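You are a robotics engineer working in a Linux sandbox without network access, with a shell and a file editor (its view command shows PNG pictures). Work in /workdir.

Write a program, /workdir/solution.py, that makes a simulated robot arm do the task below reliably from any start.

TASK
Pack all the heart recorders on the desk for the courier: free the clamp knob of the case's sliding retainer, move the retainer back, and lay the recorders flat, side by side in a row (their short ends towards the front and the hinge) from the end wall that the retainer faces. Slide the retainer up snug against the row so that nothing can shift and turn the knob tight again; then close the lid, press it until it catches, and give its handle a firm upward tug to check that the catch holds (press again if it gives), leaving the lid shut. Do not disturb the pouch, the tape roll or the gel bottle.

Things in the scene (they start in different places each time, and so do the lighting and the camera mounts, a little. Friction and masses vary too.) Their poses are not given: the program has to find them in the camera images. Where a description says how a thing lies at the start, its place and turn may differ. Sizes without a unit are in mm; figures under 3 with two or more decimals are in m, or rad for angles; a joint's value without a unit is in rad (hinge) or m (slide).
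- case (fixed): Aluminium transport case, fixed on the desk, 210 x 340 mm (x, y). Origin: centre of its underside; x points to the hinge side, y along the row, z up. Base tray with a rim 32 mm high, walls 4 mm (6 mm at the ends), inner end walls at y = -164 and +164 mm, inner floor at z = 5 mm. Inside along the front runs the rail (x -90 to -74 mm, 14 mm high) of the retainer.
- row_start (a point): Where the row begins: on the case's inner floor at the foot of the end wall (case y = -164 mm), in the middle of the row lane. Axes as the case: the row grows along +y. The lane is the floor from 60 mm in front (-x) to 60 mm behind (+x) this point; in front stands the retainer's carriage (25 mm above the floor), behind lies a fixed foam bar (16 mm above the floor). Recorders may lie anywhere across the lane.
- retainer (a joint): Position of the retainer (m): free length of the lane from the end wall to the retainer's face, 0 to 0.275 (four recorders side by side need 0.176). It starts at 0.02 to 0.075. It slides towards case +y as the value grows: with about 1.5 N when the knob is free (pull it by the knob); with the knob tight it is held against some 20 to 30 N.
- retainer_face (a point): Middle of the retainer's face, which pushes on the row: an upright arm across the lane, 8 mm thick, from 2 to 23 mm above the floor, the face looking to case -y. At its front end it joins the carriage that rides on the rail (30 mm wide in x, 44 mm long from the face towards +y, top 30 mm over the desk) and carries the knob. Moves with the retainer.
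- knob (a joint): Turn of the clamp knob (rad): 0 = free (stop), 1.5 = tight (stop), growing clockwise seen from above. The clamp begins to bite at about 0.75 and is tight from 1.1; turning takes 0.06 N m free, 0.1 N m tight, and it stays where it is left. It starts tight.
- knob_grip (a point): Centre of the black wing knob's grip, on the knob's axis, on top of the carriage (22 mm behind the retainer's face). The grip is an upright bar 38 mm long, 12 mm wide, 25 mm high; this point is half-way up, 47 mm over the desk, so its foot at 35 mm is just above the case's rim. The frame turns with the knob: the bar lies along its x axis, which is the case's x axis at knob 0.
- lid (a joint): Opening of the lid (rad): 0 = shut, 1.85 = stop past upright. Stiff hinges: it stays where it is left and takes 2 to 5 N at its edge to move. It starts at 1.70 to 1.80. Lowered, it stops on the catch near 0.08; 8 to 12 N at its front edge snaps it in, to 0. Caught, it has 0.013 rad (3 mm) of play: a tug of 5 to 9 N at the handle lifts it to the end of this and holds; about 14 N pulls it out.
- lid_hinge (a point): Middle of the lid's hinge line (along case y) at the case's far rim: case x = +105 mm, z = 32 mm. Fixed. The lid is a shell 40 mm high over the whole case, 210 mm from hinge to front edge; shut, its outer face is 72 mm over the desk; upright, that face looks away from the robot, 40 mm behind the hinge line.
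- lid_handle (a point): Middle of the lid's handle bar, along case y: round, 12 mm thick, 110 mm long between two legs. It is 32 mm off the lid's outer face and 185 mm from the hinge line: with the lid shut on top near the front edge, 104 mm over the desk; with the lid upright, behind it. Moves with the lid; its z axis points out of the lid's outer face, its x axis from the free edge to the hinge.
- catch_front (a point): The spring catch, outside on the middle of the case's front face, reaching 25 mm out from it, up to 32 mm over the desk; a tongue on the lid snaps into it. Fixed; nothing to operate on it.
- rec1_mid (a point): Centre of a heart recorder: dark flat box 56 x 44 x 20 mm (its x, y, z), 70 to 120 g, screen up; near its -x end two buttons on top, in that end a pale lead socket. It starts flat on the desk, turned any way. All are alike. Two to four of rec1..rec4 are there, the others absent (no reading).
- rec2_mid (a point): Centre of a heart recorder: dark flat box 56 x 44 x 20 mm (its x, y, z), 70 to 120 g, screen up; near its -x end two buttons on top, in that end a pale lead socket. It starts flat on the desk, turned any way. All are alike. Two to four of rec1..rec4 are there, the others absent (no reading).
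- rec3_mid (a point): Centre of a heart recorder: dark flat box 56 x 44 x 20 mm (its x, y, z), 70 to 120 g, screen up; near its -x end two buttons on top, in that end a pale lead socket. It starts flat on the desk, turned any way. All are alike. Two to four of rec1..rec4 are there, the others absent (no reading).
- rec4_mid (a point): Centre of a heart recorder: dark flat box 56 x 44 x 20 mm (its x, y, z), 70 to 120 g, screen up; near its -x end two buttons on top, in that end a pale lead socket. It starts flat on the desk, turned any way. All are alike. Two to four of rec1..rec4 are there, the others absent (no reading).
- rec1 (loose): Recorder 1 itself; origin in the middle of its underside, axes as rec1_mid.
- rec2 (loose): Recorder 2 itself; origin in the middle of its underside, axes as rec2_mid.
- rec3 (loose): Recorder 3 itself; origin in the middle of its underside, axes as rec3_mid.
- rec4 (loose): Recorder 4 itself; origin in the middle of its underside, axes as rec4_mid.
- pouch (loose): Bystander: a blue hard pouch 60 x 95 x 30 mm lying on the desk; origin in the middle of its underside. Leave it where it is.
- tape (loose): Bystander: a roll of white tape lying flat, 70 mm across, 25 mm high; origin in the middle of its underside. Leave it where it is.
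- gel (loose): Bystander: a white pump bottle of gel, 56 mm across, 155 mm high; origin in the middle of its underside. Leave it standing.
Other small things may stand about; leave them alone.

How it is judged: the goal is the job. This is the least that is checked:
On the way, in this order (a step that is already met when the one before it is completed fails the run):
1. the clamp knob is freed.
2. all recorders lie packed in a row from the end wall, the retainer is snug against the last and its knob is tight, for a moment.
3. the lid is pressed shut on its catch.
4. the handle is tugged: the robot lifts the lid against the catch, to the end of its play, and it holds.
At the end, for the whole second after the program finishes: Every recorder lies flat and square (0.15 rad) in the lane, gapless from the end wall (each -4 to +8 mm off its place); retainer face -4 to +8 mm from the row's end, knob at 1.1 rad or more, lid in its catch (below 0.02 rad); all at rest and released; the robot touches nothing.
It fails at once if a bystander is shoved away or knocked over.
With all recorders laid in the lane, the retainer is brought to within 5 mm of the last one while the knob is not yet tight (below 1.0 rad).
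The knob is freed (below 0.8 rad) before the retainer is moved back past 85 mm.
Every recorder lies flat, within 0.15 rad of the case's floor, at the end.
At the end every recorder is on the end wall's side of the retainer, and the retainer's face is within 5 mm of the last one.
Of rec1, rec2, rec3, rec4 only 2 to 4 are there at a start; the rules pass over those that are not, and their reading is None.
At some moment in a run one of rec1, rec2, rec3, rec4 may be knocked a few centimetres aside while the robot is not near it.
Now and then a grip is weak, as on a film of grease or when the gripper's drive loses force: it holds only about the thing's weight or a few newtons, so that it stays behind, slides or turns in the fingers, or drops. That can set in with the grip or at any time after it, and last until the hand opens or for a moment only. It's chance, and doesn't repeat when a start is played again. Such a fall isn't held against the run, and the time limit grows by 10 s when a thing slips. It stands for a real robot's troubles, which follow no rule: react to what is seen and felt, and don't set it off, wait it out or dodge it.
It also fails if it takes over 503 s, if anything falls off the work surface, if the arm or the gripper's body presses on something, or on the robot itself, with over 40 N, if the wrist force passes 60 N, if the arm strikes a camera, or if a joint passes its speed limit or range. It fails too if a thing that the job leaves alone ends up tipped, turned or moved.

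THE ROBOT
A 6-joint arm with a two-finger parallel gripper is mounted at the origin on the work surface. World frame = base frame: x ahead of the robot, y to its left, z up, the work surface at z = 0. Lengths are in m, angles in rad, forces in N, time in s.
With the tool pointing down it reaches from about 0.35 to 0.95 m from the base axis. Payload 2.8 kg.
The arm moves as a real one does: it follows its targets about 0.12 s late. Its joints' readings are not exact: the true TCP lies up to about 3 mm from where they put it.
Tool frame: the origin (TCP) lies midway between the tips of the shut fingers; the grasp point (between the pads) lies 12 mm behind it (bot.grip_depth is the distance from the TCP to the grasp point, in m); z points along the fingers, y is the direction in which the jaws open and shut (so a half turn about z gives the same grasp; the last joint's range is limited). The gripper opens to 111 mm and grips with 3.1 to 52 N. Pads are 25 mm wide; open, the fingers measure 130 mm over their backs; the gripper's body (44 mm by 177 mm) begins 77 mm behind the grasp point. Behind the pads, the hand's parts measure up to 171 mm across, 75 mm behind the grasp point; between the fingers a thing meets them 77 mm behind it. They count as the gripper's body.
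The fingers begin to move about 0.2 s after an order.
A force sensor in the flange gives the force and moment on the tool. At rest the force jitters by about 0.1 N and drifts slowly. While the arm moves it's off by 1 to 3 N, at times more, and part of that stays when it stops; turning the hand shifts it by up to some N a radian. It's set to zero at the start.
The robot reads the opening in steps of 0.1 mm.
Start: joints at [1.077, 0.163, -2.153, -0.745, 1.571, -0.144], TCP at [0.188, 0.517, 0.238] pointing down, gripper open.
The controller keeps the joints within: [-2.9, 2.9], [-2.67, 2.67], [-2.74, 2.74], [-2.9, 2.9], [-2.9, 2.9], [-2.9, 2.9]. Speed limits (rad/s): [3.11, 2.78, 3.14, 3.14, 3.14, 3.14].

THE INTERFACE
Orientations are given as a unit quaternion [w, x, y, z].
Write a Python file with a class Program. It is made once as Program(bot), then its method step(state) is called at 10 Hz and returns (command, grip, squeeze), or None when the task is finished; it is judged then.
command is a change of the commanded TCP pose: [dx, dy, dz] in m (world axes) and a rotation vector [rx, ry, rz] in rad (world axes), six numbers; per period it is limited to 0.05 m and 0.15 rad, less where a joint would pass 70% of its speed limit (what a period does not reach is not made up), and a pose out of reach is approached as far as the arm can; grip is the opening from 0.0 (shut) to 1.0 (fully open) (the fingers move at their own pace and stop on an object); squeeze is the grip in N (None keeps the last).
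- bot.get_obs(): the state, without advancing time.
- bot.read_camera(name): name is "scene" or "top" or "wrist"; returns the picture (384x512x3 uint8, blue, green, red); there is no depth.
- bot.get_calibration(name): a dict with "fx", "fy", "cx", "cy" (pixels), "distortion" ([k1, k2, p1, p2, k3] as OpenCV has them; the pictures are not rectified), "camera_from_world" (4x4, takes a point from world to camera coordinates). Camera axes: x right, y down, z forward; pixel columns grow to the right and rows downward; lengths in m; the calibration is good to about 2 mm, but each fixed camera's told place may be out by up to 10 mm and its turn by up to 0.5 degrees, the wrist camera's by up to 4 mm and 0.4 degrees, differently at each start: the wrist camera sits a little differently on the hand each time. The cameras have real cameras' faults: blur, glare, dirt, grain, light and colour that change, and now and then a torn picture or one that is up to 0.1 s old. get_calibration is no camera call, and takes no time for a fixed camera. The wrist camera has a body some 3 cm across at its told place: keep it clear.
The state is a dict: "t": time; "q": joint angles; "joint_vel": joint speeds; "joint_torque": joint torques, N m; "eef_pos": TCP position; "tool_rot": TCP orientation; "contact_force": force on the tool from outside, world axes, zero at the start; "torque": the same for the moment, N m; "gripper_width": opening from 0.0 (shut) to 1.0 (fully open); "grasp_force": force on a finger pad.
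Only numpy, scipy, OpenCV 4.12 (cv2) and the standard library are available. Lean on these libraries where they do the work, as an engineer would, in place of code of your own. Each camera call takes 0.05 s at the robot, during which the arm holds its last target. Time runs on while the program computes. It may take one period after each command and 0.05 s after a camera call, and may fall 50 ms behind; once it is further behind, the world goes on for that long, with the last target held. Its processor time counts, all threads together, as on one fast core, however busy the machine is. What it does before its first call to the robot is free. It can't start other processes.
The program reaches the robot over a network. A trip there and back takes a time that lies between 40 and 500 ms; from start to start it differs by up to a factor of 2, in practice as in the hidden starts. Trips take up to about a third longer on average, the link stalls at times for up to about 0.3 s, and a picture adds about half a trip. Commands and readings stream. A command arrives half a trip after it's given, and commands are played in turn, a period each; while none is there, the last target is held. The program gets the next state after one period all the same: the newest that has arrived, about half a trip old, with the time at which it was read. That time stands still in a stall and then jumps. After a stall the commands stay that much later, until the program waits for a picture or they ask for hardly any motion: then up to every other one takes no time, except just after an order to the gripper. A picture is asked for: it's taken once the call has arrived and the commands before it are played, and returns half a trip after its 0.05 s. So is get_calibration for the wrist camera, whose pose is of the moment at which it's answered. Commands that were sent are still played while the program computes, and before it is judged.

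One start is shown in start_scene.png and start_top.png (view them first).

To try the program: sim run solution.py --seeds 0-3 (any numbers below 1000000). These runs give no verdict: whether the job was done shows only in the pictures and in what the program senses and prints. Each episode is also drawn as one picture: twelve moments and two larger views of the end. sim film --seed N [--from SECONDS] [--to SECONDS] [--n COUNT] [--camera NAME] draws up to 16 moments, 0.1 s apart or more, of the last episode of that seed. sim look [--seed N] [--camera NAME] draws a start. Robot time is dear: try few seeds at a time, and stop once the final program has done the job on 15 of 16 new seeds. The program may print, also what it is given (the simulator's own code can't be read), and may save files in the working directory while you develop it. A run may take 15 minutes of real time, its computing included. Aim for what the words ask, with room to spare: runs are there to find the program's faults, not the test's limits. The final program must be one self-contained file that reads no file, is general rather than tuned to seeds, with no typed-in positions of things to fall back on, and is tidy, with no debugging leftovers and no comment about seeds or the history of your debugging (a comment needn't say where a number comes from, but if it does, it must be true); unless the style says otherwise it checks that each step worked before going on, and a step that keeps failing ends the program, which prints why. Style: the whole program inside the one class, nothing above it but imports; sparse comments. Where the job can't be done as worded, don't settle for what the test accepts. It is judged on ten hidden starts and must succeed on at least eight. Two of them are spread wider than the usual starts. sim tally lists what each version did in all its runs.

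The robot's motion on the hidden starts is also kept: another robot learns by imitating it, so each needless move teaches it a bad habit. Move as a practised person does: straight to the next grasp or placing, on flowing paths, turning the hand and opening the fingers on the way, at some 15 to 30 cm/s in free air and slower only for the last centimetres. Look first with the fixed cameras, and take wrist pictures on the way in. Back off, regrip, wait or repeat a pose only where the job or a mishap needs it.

View /workdir/start_scene.png

View /workdir/start_top.png

```bash
cd /workdir; ls -la; sim --help; sim run --help; sim look --help; sim film --help; nproc; python3 -V
```

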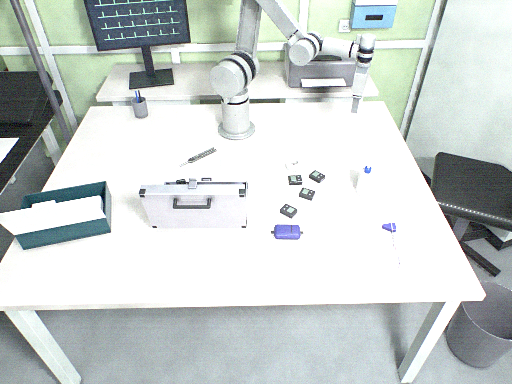

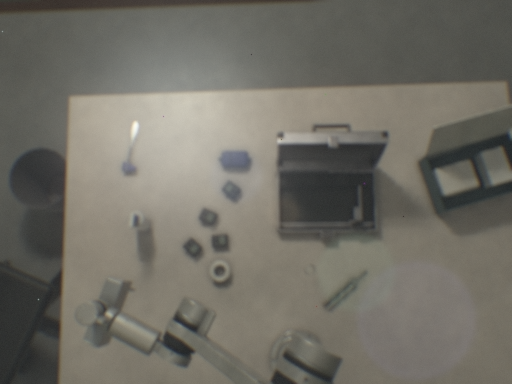

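```text
total 488
drwxr-xr-x  3 agent agent   4096 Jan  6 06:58 .
drwxr-xr-x 23 root  root    4096 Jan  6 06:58 ..
drwxr-xr-x  2 agent agent   4096 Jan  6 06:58 pics
-rw-r--r--  1 agent agent 275546 Jan  1  1970 start_scene.png
-rw-r--r--  1 agent agent 208646 Jan  1  1970 start_top.png
usage: sim [-h] {run,look,film,tally} ...

positional arguments:
  {run,look,film,tally}

options:
  -h, --help            show this help message and exit
usage: sim run [-h] [--seeds SEEDS] [--film] program

positional arguments:
  program

options:
  -h, --help     show this help message and exit
  --seeds SEEDS
  --film
usage: sim look [-h] [--seed SEED] [--camera CAMERA]

options:
  -h, --help       show this help message and exit
  --seed SEED
  --camera CAMERA
usage: sim film [-h] [--seed SEED] [--from START] [--to STOP] [--n N]
                [--camera CAMERA]

options:
  -h, --help       show this help message and exit
  --seed SEED
  --from START
  --to STOP
  --n N
  --camera CAMERA
4
Python 3.13.15
```

```bash
cd /workdir; mkdir -p d; cat > grab.py <<'E'
import numpy as np, cv2, pickle, time, os
class Program:
    def __init__(s, bot):
        s.bot=bot
    def step(s, st):
        b=s.bot
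        o={'st':st}
        for n in ['top','scene','wrist']:
            o[n]=[b.read_camera(n) for _ in range(3 if n!='wrist' else 1)]
            o[n+'_c']=b.get_calibration(n)
        k=len([f for f in os.listdir('/workdir/d') if f.startswith('g')])
        pickle.dump(o,open('/workdir/d/g%d_%d.pkl'%(k,os.getpid()),'wb'))
        print(k,os.getpid(),st, b.get_obs()['t'], b.grip_depth, [a for a in dir(b) if a[0]!='_'])
        for n in ['top','scene','wrist']: print(n,o[n+'_c'])
        return None
E
time sim run grab.py --seeds 0-1; ls d pics; sim tally
```

```text
seed 0: ran (5.63 s)
  peaks (forces smoothed over 0.04 s; joint_speed as a share of its limit): {'wrist_N': 0.03, 'joint_speed': 0.0}
  printed:
    1 879 {'t': 0.0, 'q': array([ 1.07659279,  0.16307781, -2.15381355, -0.74449007,  1.57080023,
           -0.14441923]), 'joint_vel': array([ 1.01182905e-03, -6.48302639e-04, -1.98133086e-03, -5.34844294e-04,
           -1.50960512e-03,  4.30790360e-05]), 'joint_torque': array([ 6.63340325e-03, -3.02740786e+01,  1.65563073e+01, -4.37136239e+00,
           -2.20473132e-03,  3.55220150e-03]), 'eef_pos': array([0.18828191, 0.51629444, 0.23784495]), 'tool_rot': array([ 3.58887316e-04,  8.19357775e-01,  5.73281949e-01, -7.17756312e-04]), 'contact_force': array([0., 0., 0.]), 'torque': array([-3.64793986e-05, -5.13276792e-04,  3.10486469e-04]), 'grasp_force': 0.0, 'gripper_width': 1.0005767844268205} 4.15 0.0115 ['PlanningError', 'get_calibration', 'get_obs', 'grip_depth', 'read_camera']
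    top {'fx': 491.6266666666666, 'fy': 491.6266666666666, 'cx': 260.72666666666663, 'cy': 203.44666666666666, 'distortion': array([-0.0057,  0.    ,  0.    ,  0.    ,  0.    ]), 'camera_from_world': array([[-1.01425686e-02, -9.99948513e-01,  3.16274381e-04,
             8.29440271e-02],
           [-9.83656219e-01,  9.92045058e-03, -1.79783277e-01,
             5.39276354e-01],
           [ 1.79770883e-01, -2.13456947e-03, -9.83706193e-01,
             1.63700242e+00],
           [ 0.00000000e+00,  0.00000000e+00,  0.00000000e+00,
             1.00000000e+00]])}
    scene {'fx': 391.672, 'fy': 391.672, 'cx': 253.02800000000002, 'cy': 173.652, 'distortion': array([0., 0., 0., 0., 0.]), 'camera_from_world': array([[ 0.03395037,  0.99938738,  0.00849953, -0.11540738],
           [ 0.65929627, -0.01600395, -0.75171291, -0.22766746],
           [-0.75111637,  0.03112464, -0.65943571,  1.96338852],
           [ 0.        ,  0.        ,  0.        ,  1.        ]])}
    wrist {'fx': 216.608, 'fy': 231.52, 'cx': 252.14, 'cy': 189.1, 'distortion': array([0., 0., 0., 0., 0.]), 'camera_from_world': array([[ 9.39801772e-01, -3.41719684e-01, -5.35283503e-04,
             5.79296998e-03],
           [-3.30792495e-01, -9.10140414e-01,  2.49440879e-01,
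             4.98611545e-01],
           [-8.57260415e-02, -2.34247913e-01, -9.68389881e-01,
             5.41705066e-01],
           [ 0.00000000e+00,  0.00000000e+00,  0.00000000e+00,
             1.00000000e+00]])}
seed 1: ran (6.02 s)
  peaks (forces smoothed over 0.04 s; joint_speed as a share of its limit): {'wrist_N': 0.03, 'joint_speed': 0.0}
  printed:
    0 877 {'t': 0.0, 'q': array([ 1.07660181,  0.16308608, -2.15382614, -0.74449906,  1.57080277,
           -0.14439536]), 'joint_vel': array([-0.00028494,  0.00026583, -0.00170475,  0.00016756,  0.00209889,
            0.0016793 ]), 'joint_torque': array([ 8.56982970e-03, -3.02857882e+01,  1.65607269e+01, -4.37003627e+00,
            7.66286691e-03,  8.29591670e-03]), 'eef_pos': array([0.18827467, 0.51629261, 0.23783643]), 'tool_rot': array([ 3.60428442e-04,  8.19362027e-01,  5.73275863e-01, -7.23626790e-04]), 'contact_force': array([0., 0., 0.]), 'torque': array([0.00594917, 0.00396588, 0.00224171]), 'grasp_force': 0.0, 'gripper_width': 1.0005767844268205} 4.4667 0.0115 ['PlanningError', 'get_calibration', 'get_obs', 'grip_depth', 'read_camera']
    top {'fx': 491.6266666666666, 'fy': 491.6266666666666, 'cx': 260.72666666666663, 'cy': 203.44666666666666, 'distortion': array([-0.0057,  0.    ,  0.    ,  0.    ,  0.    ]), 'camera_from_world': array([[-0.01970615, -0.99977054, -0.00839843,  0.11186201],
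           [-0.98239248,  0.02092318, -0.18565356,  0.52911629],
           [ 0.18578668,  0.00459203, -0.98257937,  1.65479526],
           [ 0.        ,  0.        ,  0.        ,  1.        ]])}
    scene {'fx': 391.672, 'fy': 391.672, 'cx': 253.02800000000002, 'cy': 173.652, 'distortion': array([0., 0., 0., 0., 0.]), 'camera_from_world': array([[ 0.05606602,  0.99838089,  0.00960205, -0.13225302],
           [ 0.64882262, -0.02912283, -0.76038219, -0.23581272],
           [-0.75887141,  0.04886163, -0.6494049 ,  1.94085589],
           [ 0.        ,  0.        ,  0.        ,  1.        ]])}
    wrist {'fx': 216.608, 'fy': 231.52, 'cx': 252.14, 'cy': 189.1, 'distortion': array([0., 0., 0., 0., 0.]), 'camera_from_world': array([[ 9.39801772e-01, -3.41719683e-01, -5.35395154e-04,
             5.79421756e-03],
           [-3.30792502e-01, -9.10140515e-01,  2.49440503e-01,
             4.98612706e-01],
           [-8.57260144e-02, -2.34247522e-01, -9.68389978e-01,
             5.41701821e-01],
           [ 0.00000000e+00,  0.00000000e+00,  0.00000000e+00,
             1.00000000e+00]])}
2 run
d:
g0_877.pkl
g1_879.pkl

pics:
version 1, grab.py: 2 runs, on seeds 0-1; peak wrist force 0 N, highest fall 0 mm, largest shift of a thing to be left alone 0 mm
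The program as it stands hasn't run.

real	0m8.595s
user	0m0.033s
sys	0m0.013s
```

```bash
cd /workdir; for s in 0 1 2 3 4 5 6 7 8 9 10 11; do sim look --seed $s --camera top; done; sim look --seed 0; ls pics; python3 -c "
import pickle,cv2,numpy as np
o=pickle.load(open('d/g1_879.pkl','rb'))
cv2.imwrite('d/a.png',np.vstack([np.hstack([cv2.resize(o[n][0],None,fx=2,fy=2,interpolation=cv2.INTER_CUBIC) for n in ['top','scene']]),np.hstack([cv2.resize(x,None,fx=2,fy=2,interpolation=cv2.INTER_CUBIC) for x in [o['wrist'][0],o['top'][1]]])]))
"
```

View /workdir/d/a.png

```text
picture: /workdir/pics/look_1.png
picture: /workdir/pics/look_2.png
picture: /workdir/pics/look_3.png
picture: /workdir/pics/look_4.png
picture: /workdir/pics/look_5.png
picture: /workdir/pics/look_6.png
picture: /workdir/pics/look_7.png
picture: /workdir/pics/look_8.png
picture: /workdir/pics/look_9.png
picture: /workdir/pics/look_10.png
picture: /workdir/pics/look_11.png
picture: /workdir/pics/look_12.png
picture: /workdir/pics/look_13.png
look_1.png
look_10.png
look_11.png
look_12.png
look_13.png
look_2.png
look_3.png
look_4.png
look_5.png
look_6.png
look_7.png
look_8.png
look_9.png
```

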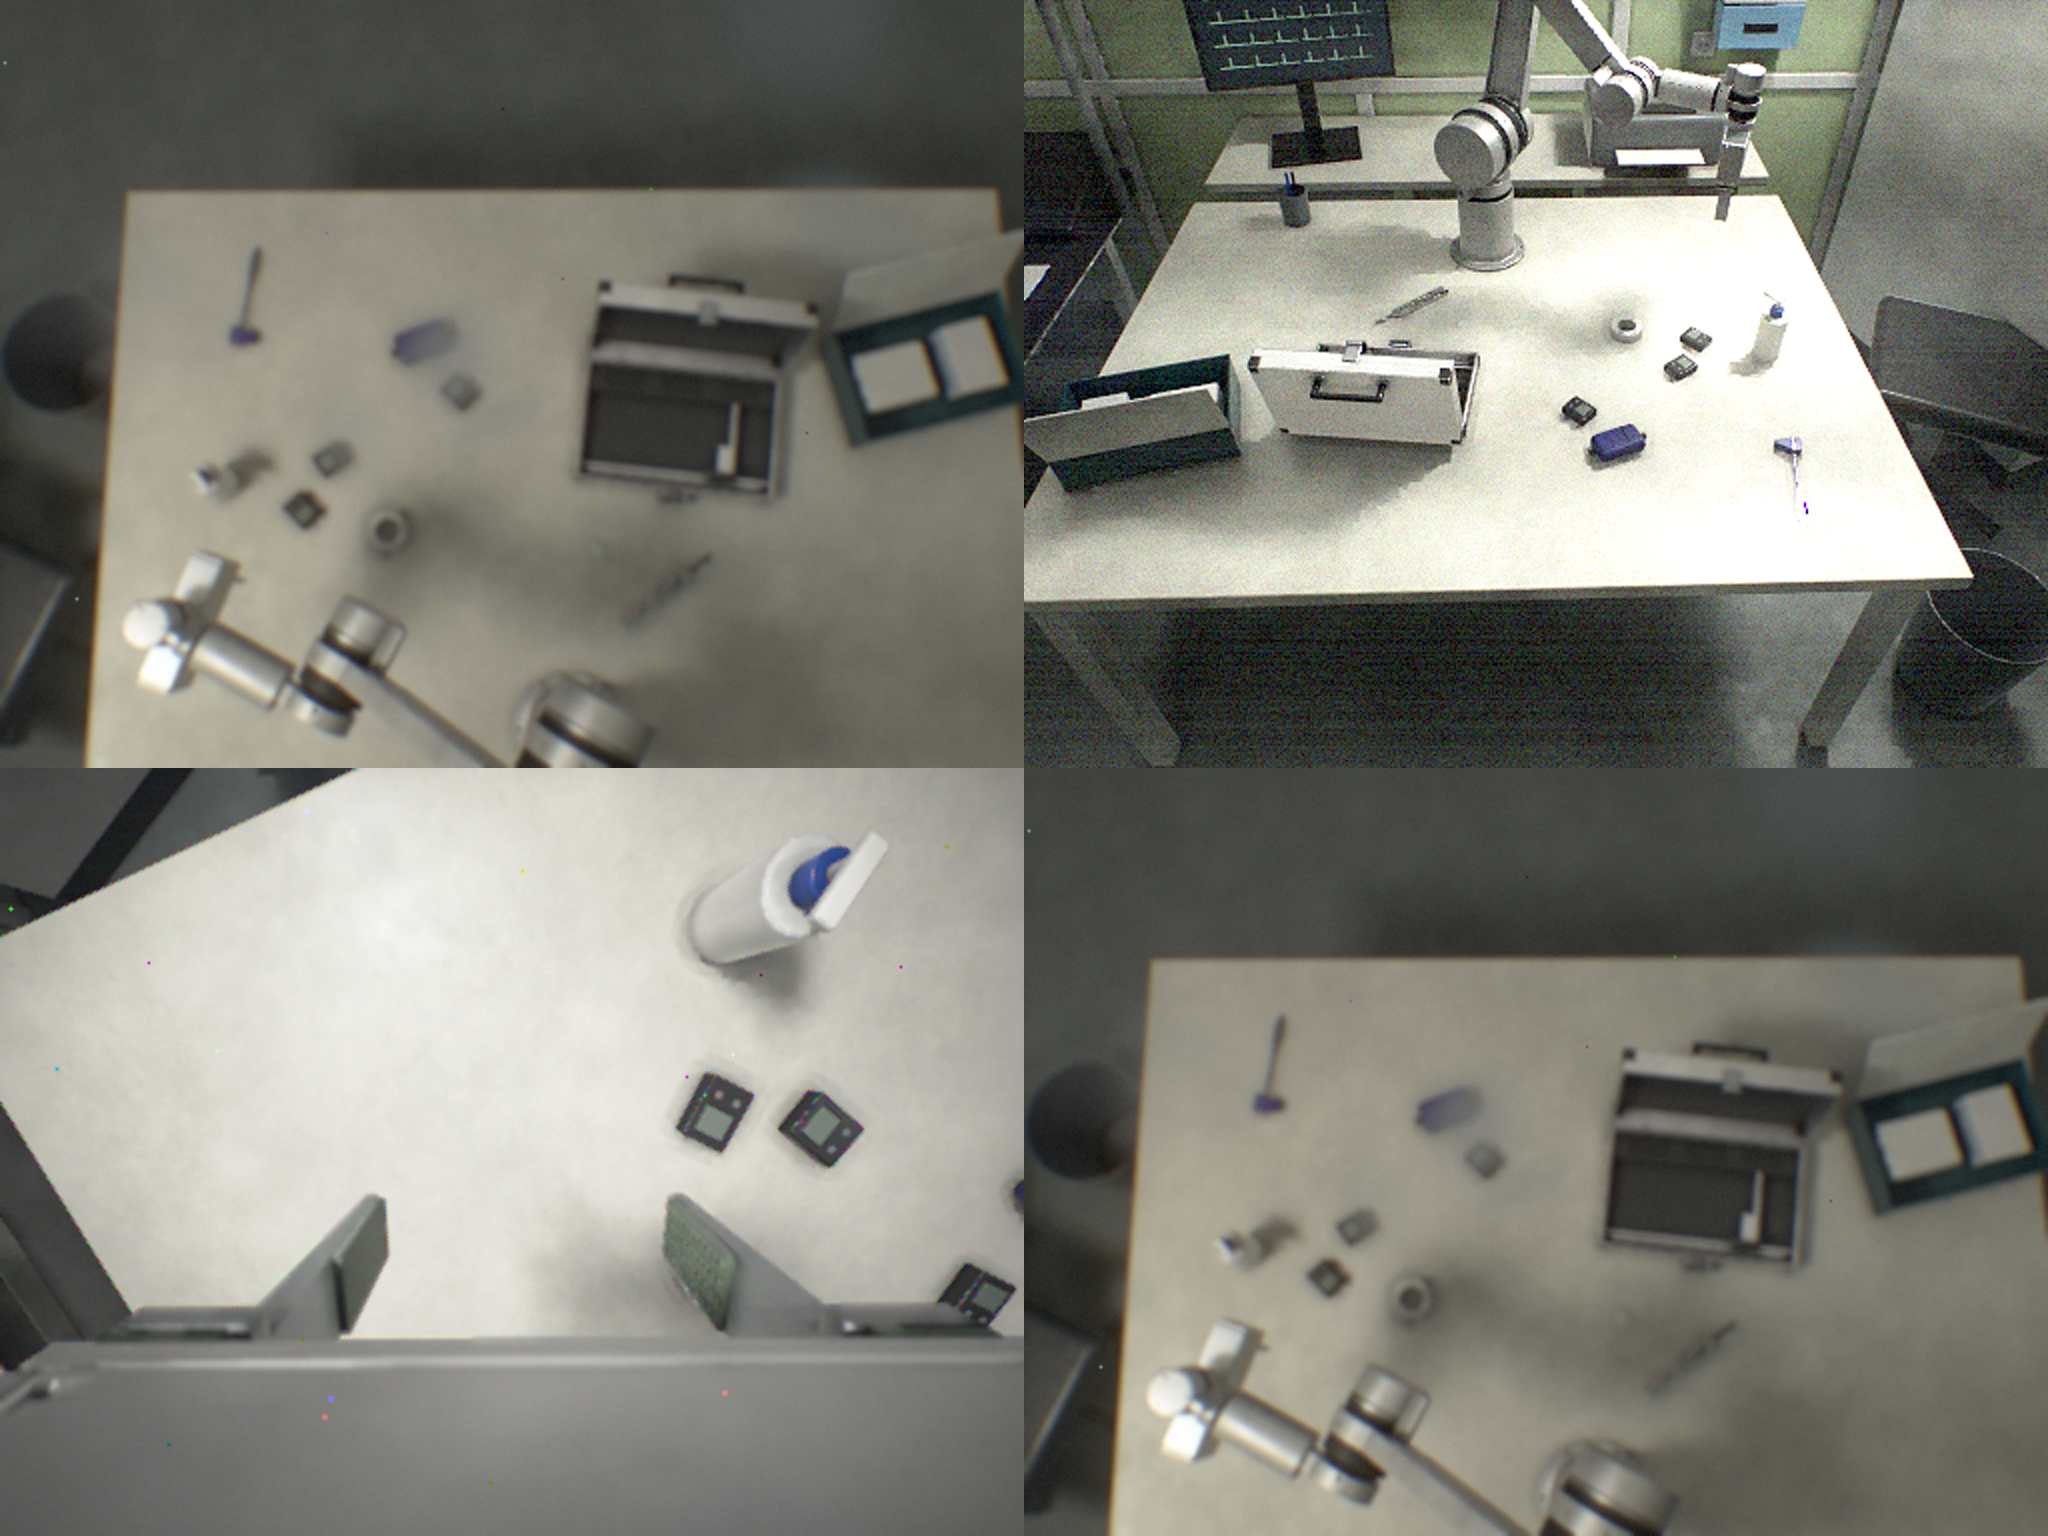

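```bash
cd /workdir; python3 -c "
import cv2,numpy as np
I=[cv2.imread('pics/look_%d.png'%i) for i in range(1,13)]
print(I[0].shape, cv2.imread('pics/look_13.png').shape)
cv2.imwrite('d/a.png',np.vstack([np.hstack(I[i:i+4]) for i in (0,4,8)]))
"; for s in 0 1 2 3 4 5 6 7 8 9 10 11; do sim look --seed $s --camera scene; done >/dev/null;python3 -c "
import cv2,numpy as np
I=[cv2.imread('pics/look_%d.png'%i) for i in range(14,26)]
cv2.imwrite('d/b.png',np.vstack([np.hstack(I[i:i+4]) for i in (0,4,8)]))
"
```

View /workdir/d/a.png

View /workdir/d/b.png

```text
(384, 512, 3) (384, 512, 3)
```

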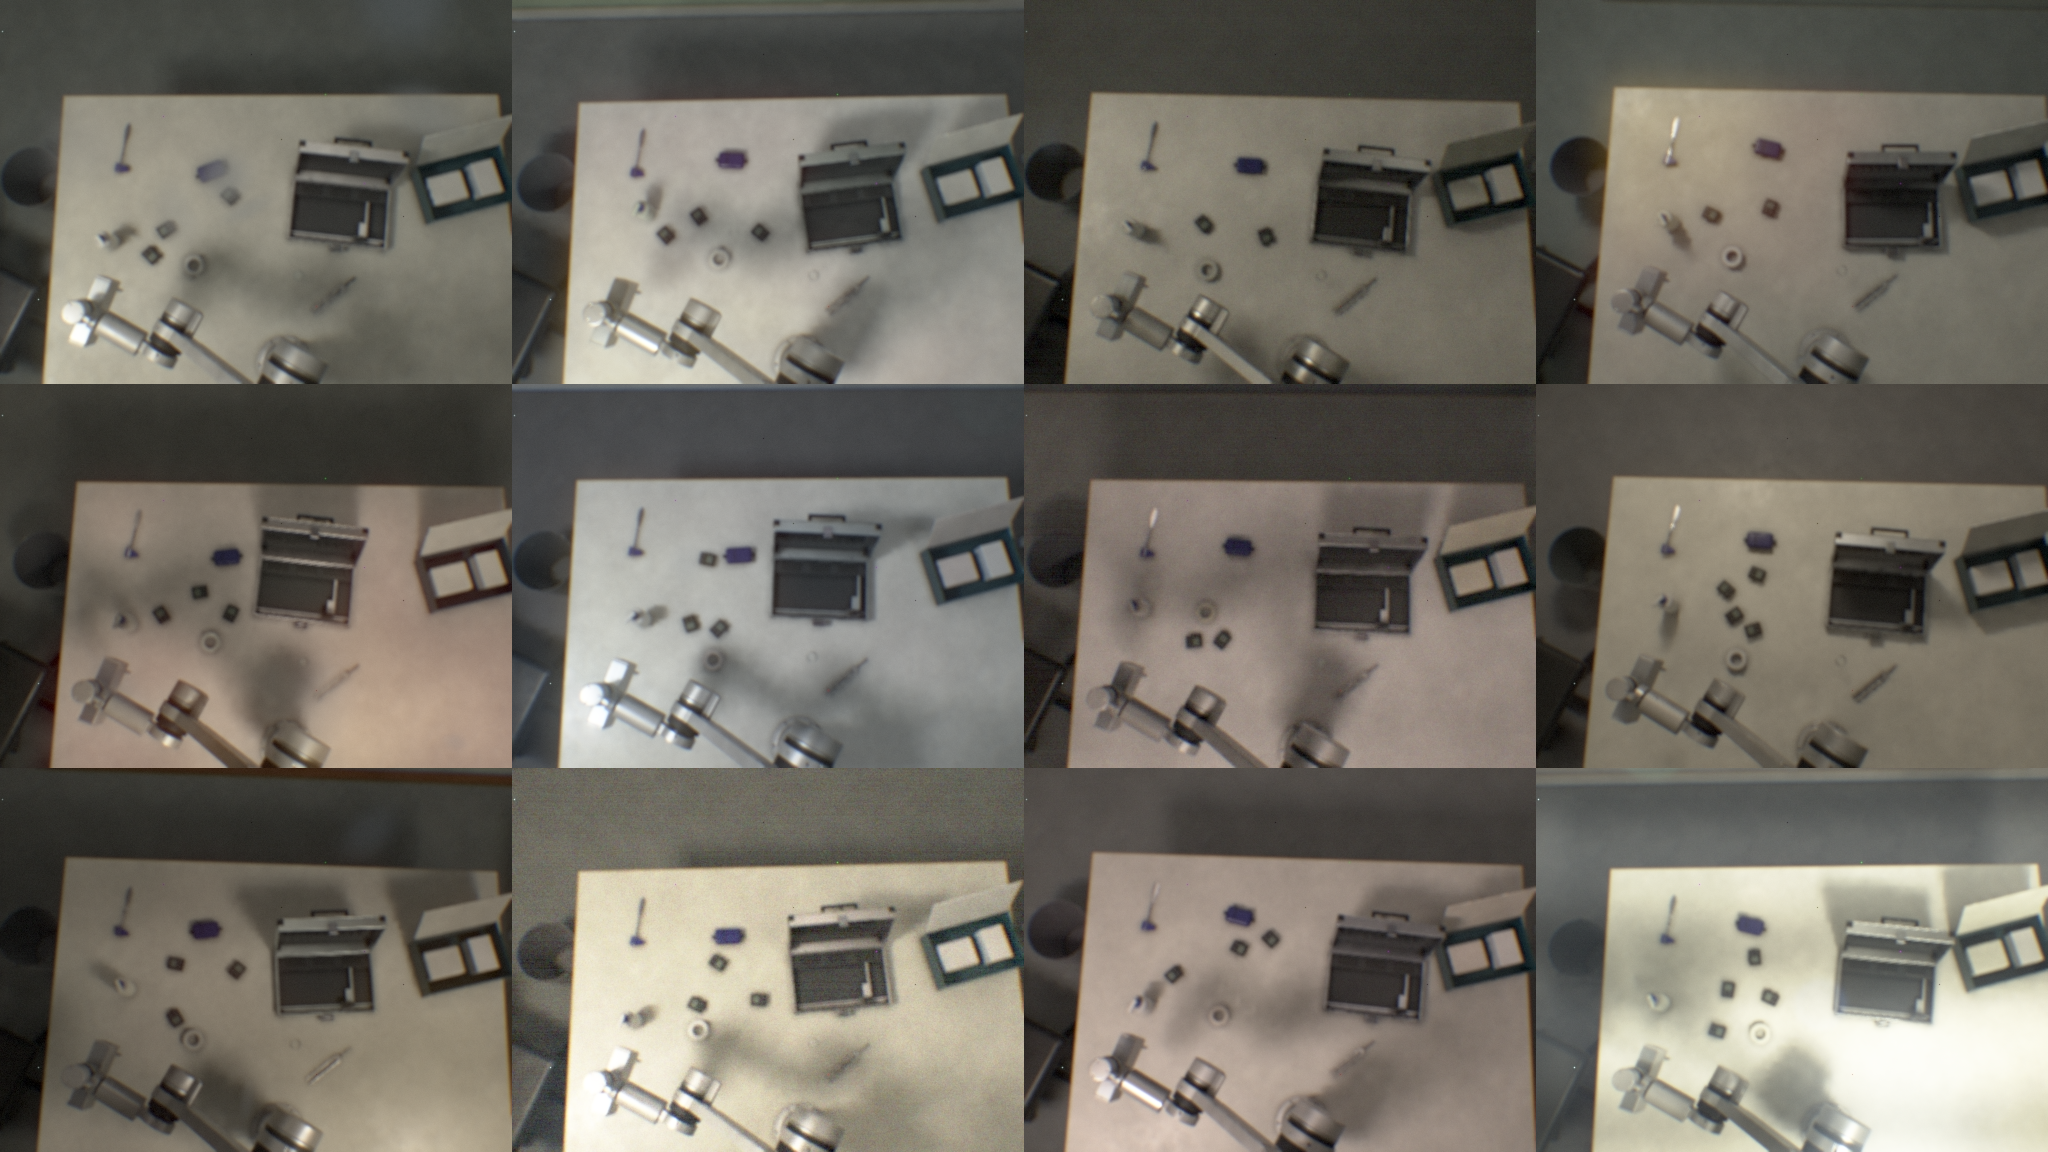

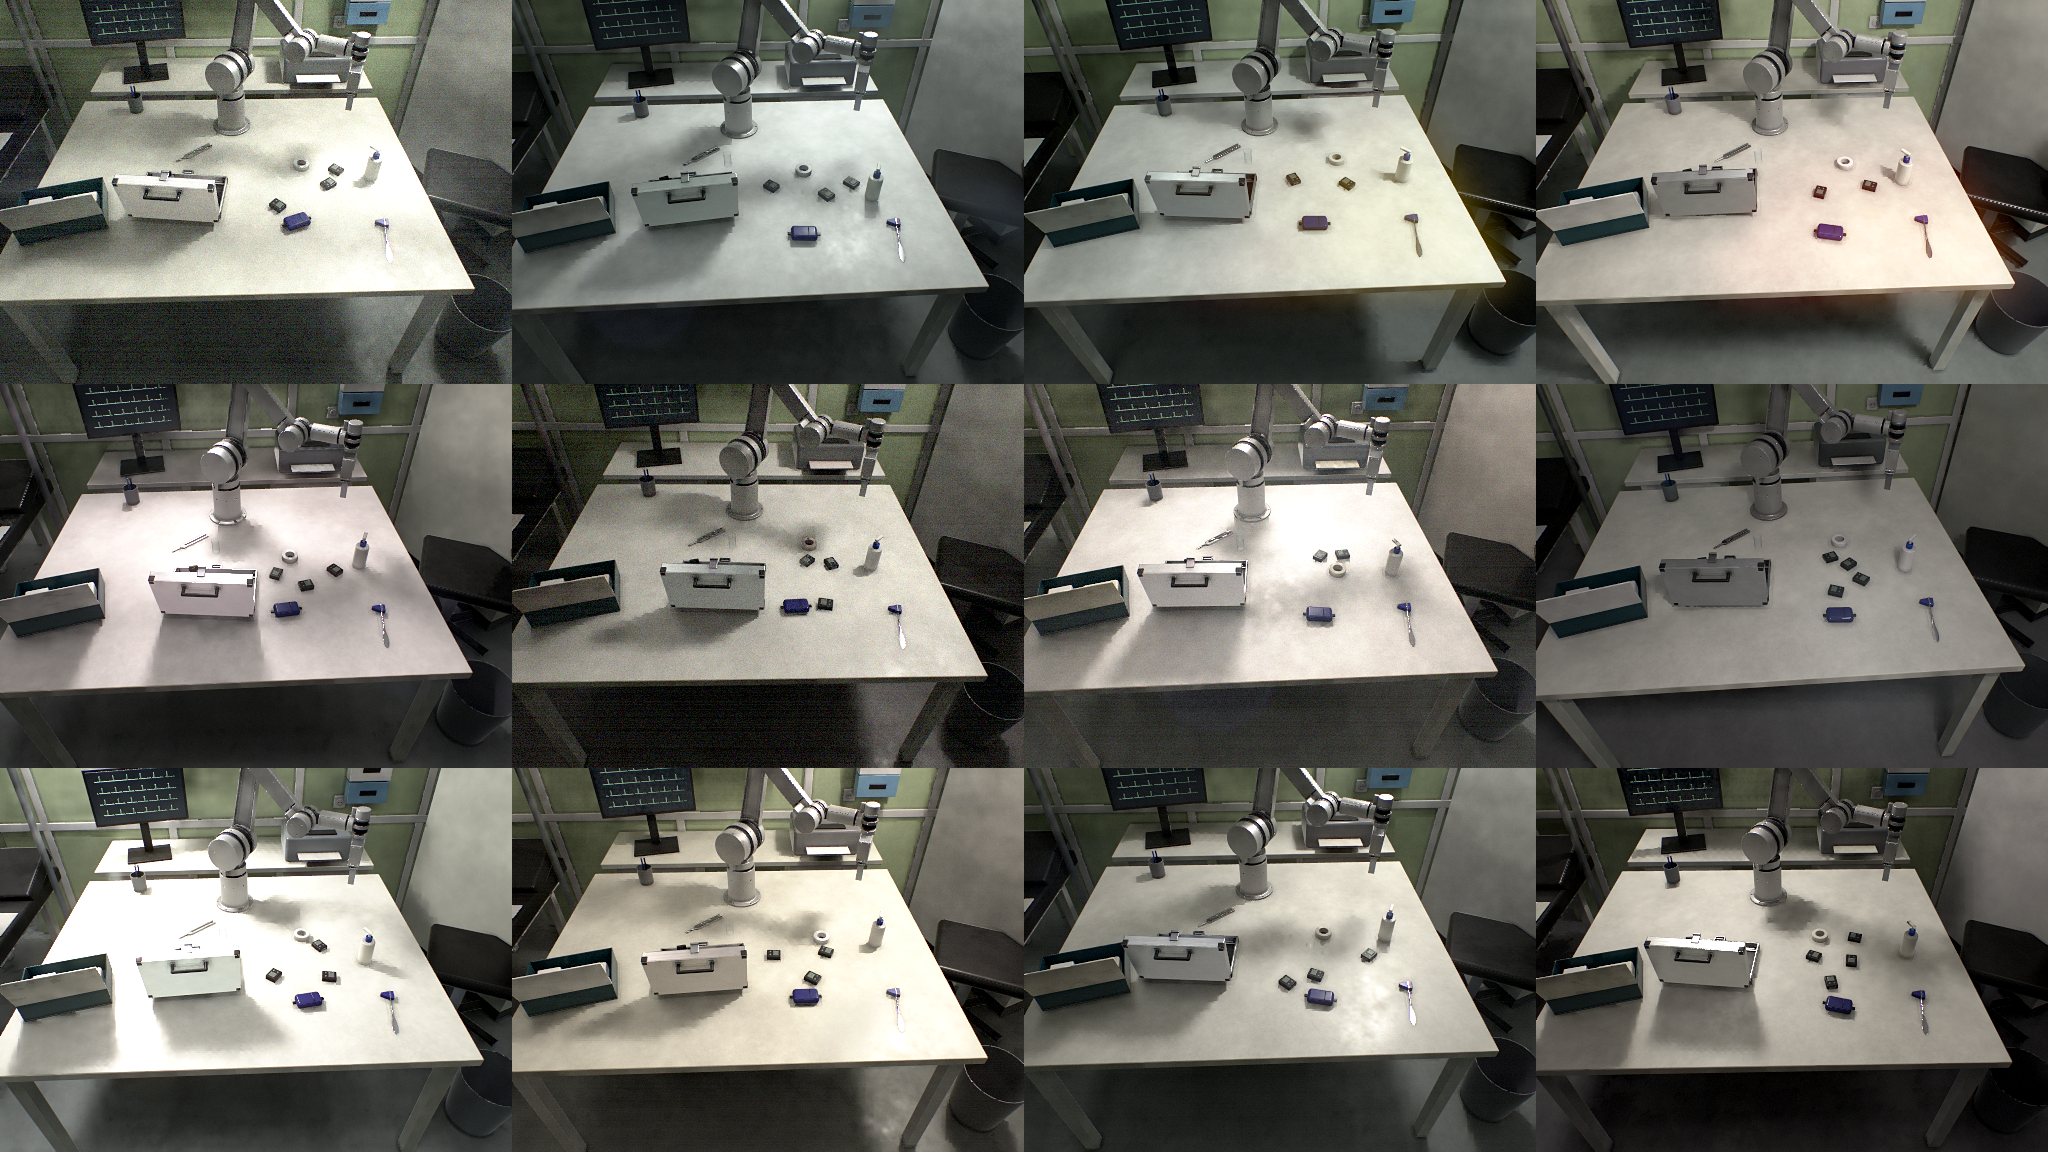

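```bash
cd /workdir; cat > ex1.py <<'E'
import numpy as np, cv2, pickle, os
from scipy.spatial.transform import Rotation as Rot
class Program:
    def __init__(s, bot):
        s.bot=bot; s.g=s.run(); s.log=[]; s.pics=[]; s.cmd=None; s.grip=1.0
    def step(s, st):
        s.st=st
        if s.cmd is None:
            R=Rot.from_quat(np.roll(st['tool_rot'],-1)).as_matrix()
            s.cmd=np.r_[st['eef_pos'],np.arctan2(R[1,0],R[0,0])]
        s.log.append((st,s.cmd.copy()))
        try: t=next(s.g)
        except StopIteration:
            pickle.dump((s.log,s.pics),open('/workdir/d/e_%d.pkl'%os.getpid(),'wb')); print(os.getpid()); return None
        d=t-s.cmd; s.cmd=t
        return [d[0],d[1],d[2],0,0,d[3]],s.grip,20
    def move(s,p,T):
        a=s.cmd.copy(); n=int(T*10)
        for i in range(1,n+1):
            u=i/n; yield a+(np.array(p)-a)*(3*u*u-2*u**3)
    def wait(s,n):
        for i in range(n): yield s.cmd.copy()
    def pic(s,n):
        t0=s.bot.get_obs()['t']; im=s.bot.read_camera(n); o=s.bot.get_obs(); c=s.bot.get_calibration(n); o2=s.bot.get_obs()
        s.pics.append((n,im,c,o,o2,s.cmd.copy(),t0))
    def run(s):
        for n in ['top','scene','wrist']: s.pic(n)
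        yield from s.move([0.48,0.22,0.21,0.0],2.2); yield from s.wait(2); s.pic('wrist')
        yield from s.move([0.46,-0.1,0.18,-1.57],2.2); yield from s.wait(2); s.pic('wrist')
        yield from s.move([0.46,-0.22,0.11,-1.57],1.2); yield from s.wait(2); s.pic('wrist')
        s.grip=0.4
        yield from s.move([0.46,-0.15,0.11,0],1.8); yield from s.wait(2); s.pic('wrist')
        yield from s.wait(8)
E
sim run ex1.py --seeds 2-5; ls d pics
```

```text
seed 2: ran (18.77 s)
  peaks (forces smoothed over 0.04 s; joint_speed as a share of its limit): {'wrist_N': 0.6, 'joint_speed': 0.38}
  printed:
    2918
seed 3: ran (16.07 s)
  peaks (forces smoothed over 0.04 s; joint_speed as a share of its limit): {'wrist_N': 1.2, 'joint_speed': 0.38}
  printed:
    2922
seed 4: ran (16.84 s)
  peaks (forces smoothed over 0.04 s; joint_speed as a share of its limit): {'wrist_N': 1.34, 'joint_speed': 0.38}
  printed:
    2917
seed 5: ran (16.59 s)
  peaks (forces smoothed over 0.04 s; joint_speed as a share of its limit): {'wrist_N': 0.85, 'joint_speed': 0.38}
  printed:
    2921
seed 2 drawn, picture: /workdir/pics/film_6_2.png
seed 3 drawn, picture: /workdir/pics/film_6_3.png
seed 4 drawn, picture: /workdir/pics/film_6_4.png
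seed 5 drawn, picture: /workdir/pics/film_6_5.png
4 run
d:
a.png
b.png
e_2917.pkl
e_2918.pkl
e_2921.pkl
e_2922.pkl
g0_877.pkl
g1_879.pkl

pics:
film_6_2.png
film_6_3.png
film_6_4.png
film_6_5.png
look_1.png
look_10.png
look_11.png
look_12.png
look_13.png
look_14.png
look_15.png
look_16.png
look_17.png
look_18.png
look_19.png
look_2.png
look_20.png
look_21.png
look_22.png
look_23.png
look_24.png
look_25.png
look_3.png
look_4.png
look_5.png
look_6.png
look_7.png
look_8.png
look_9.png
```

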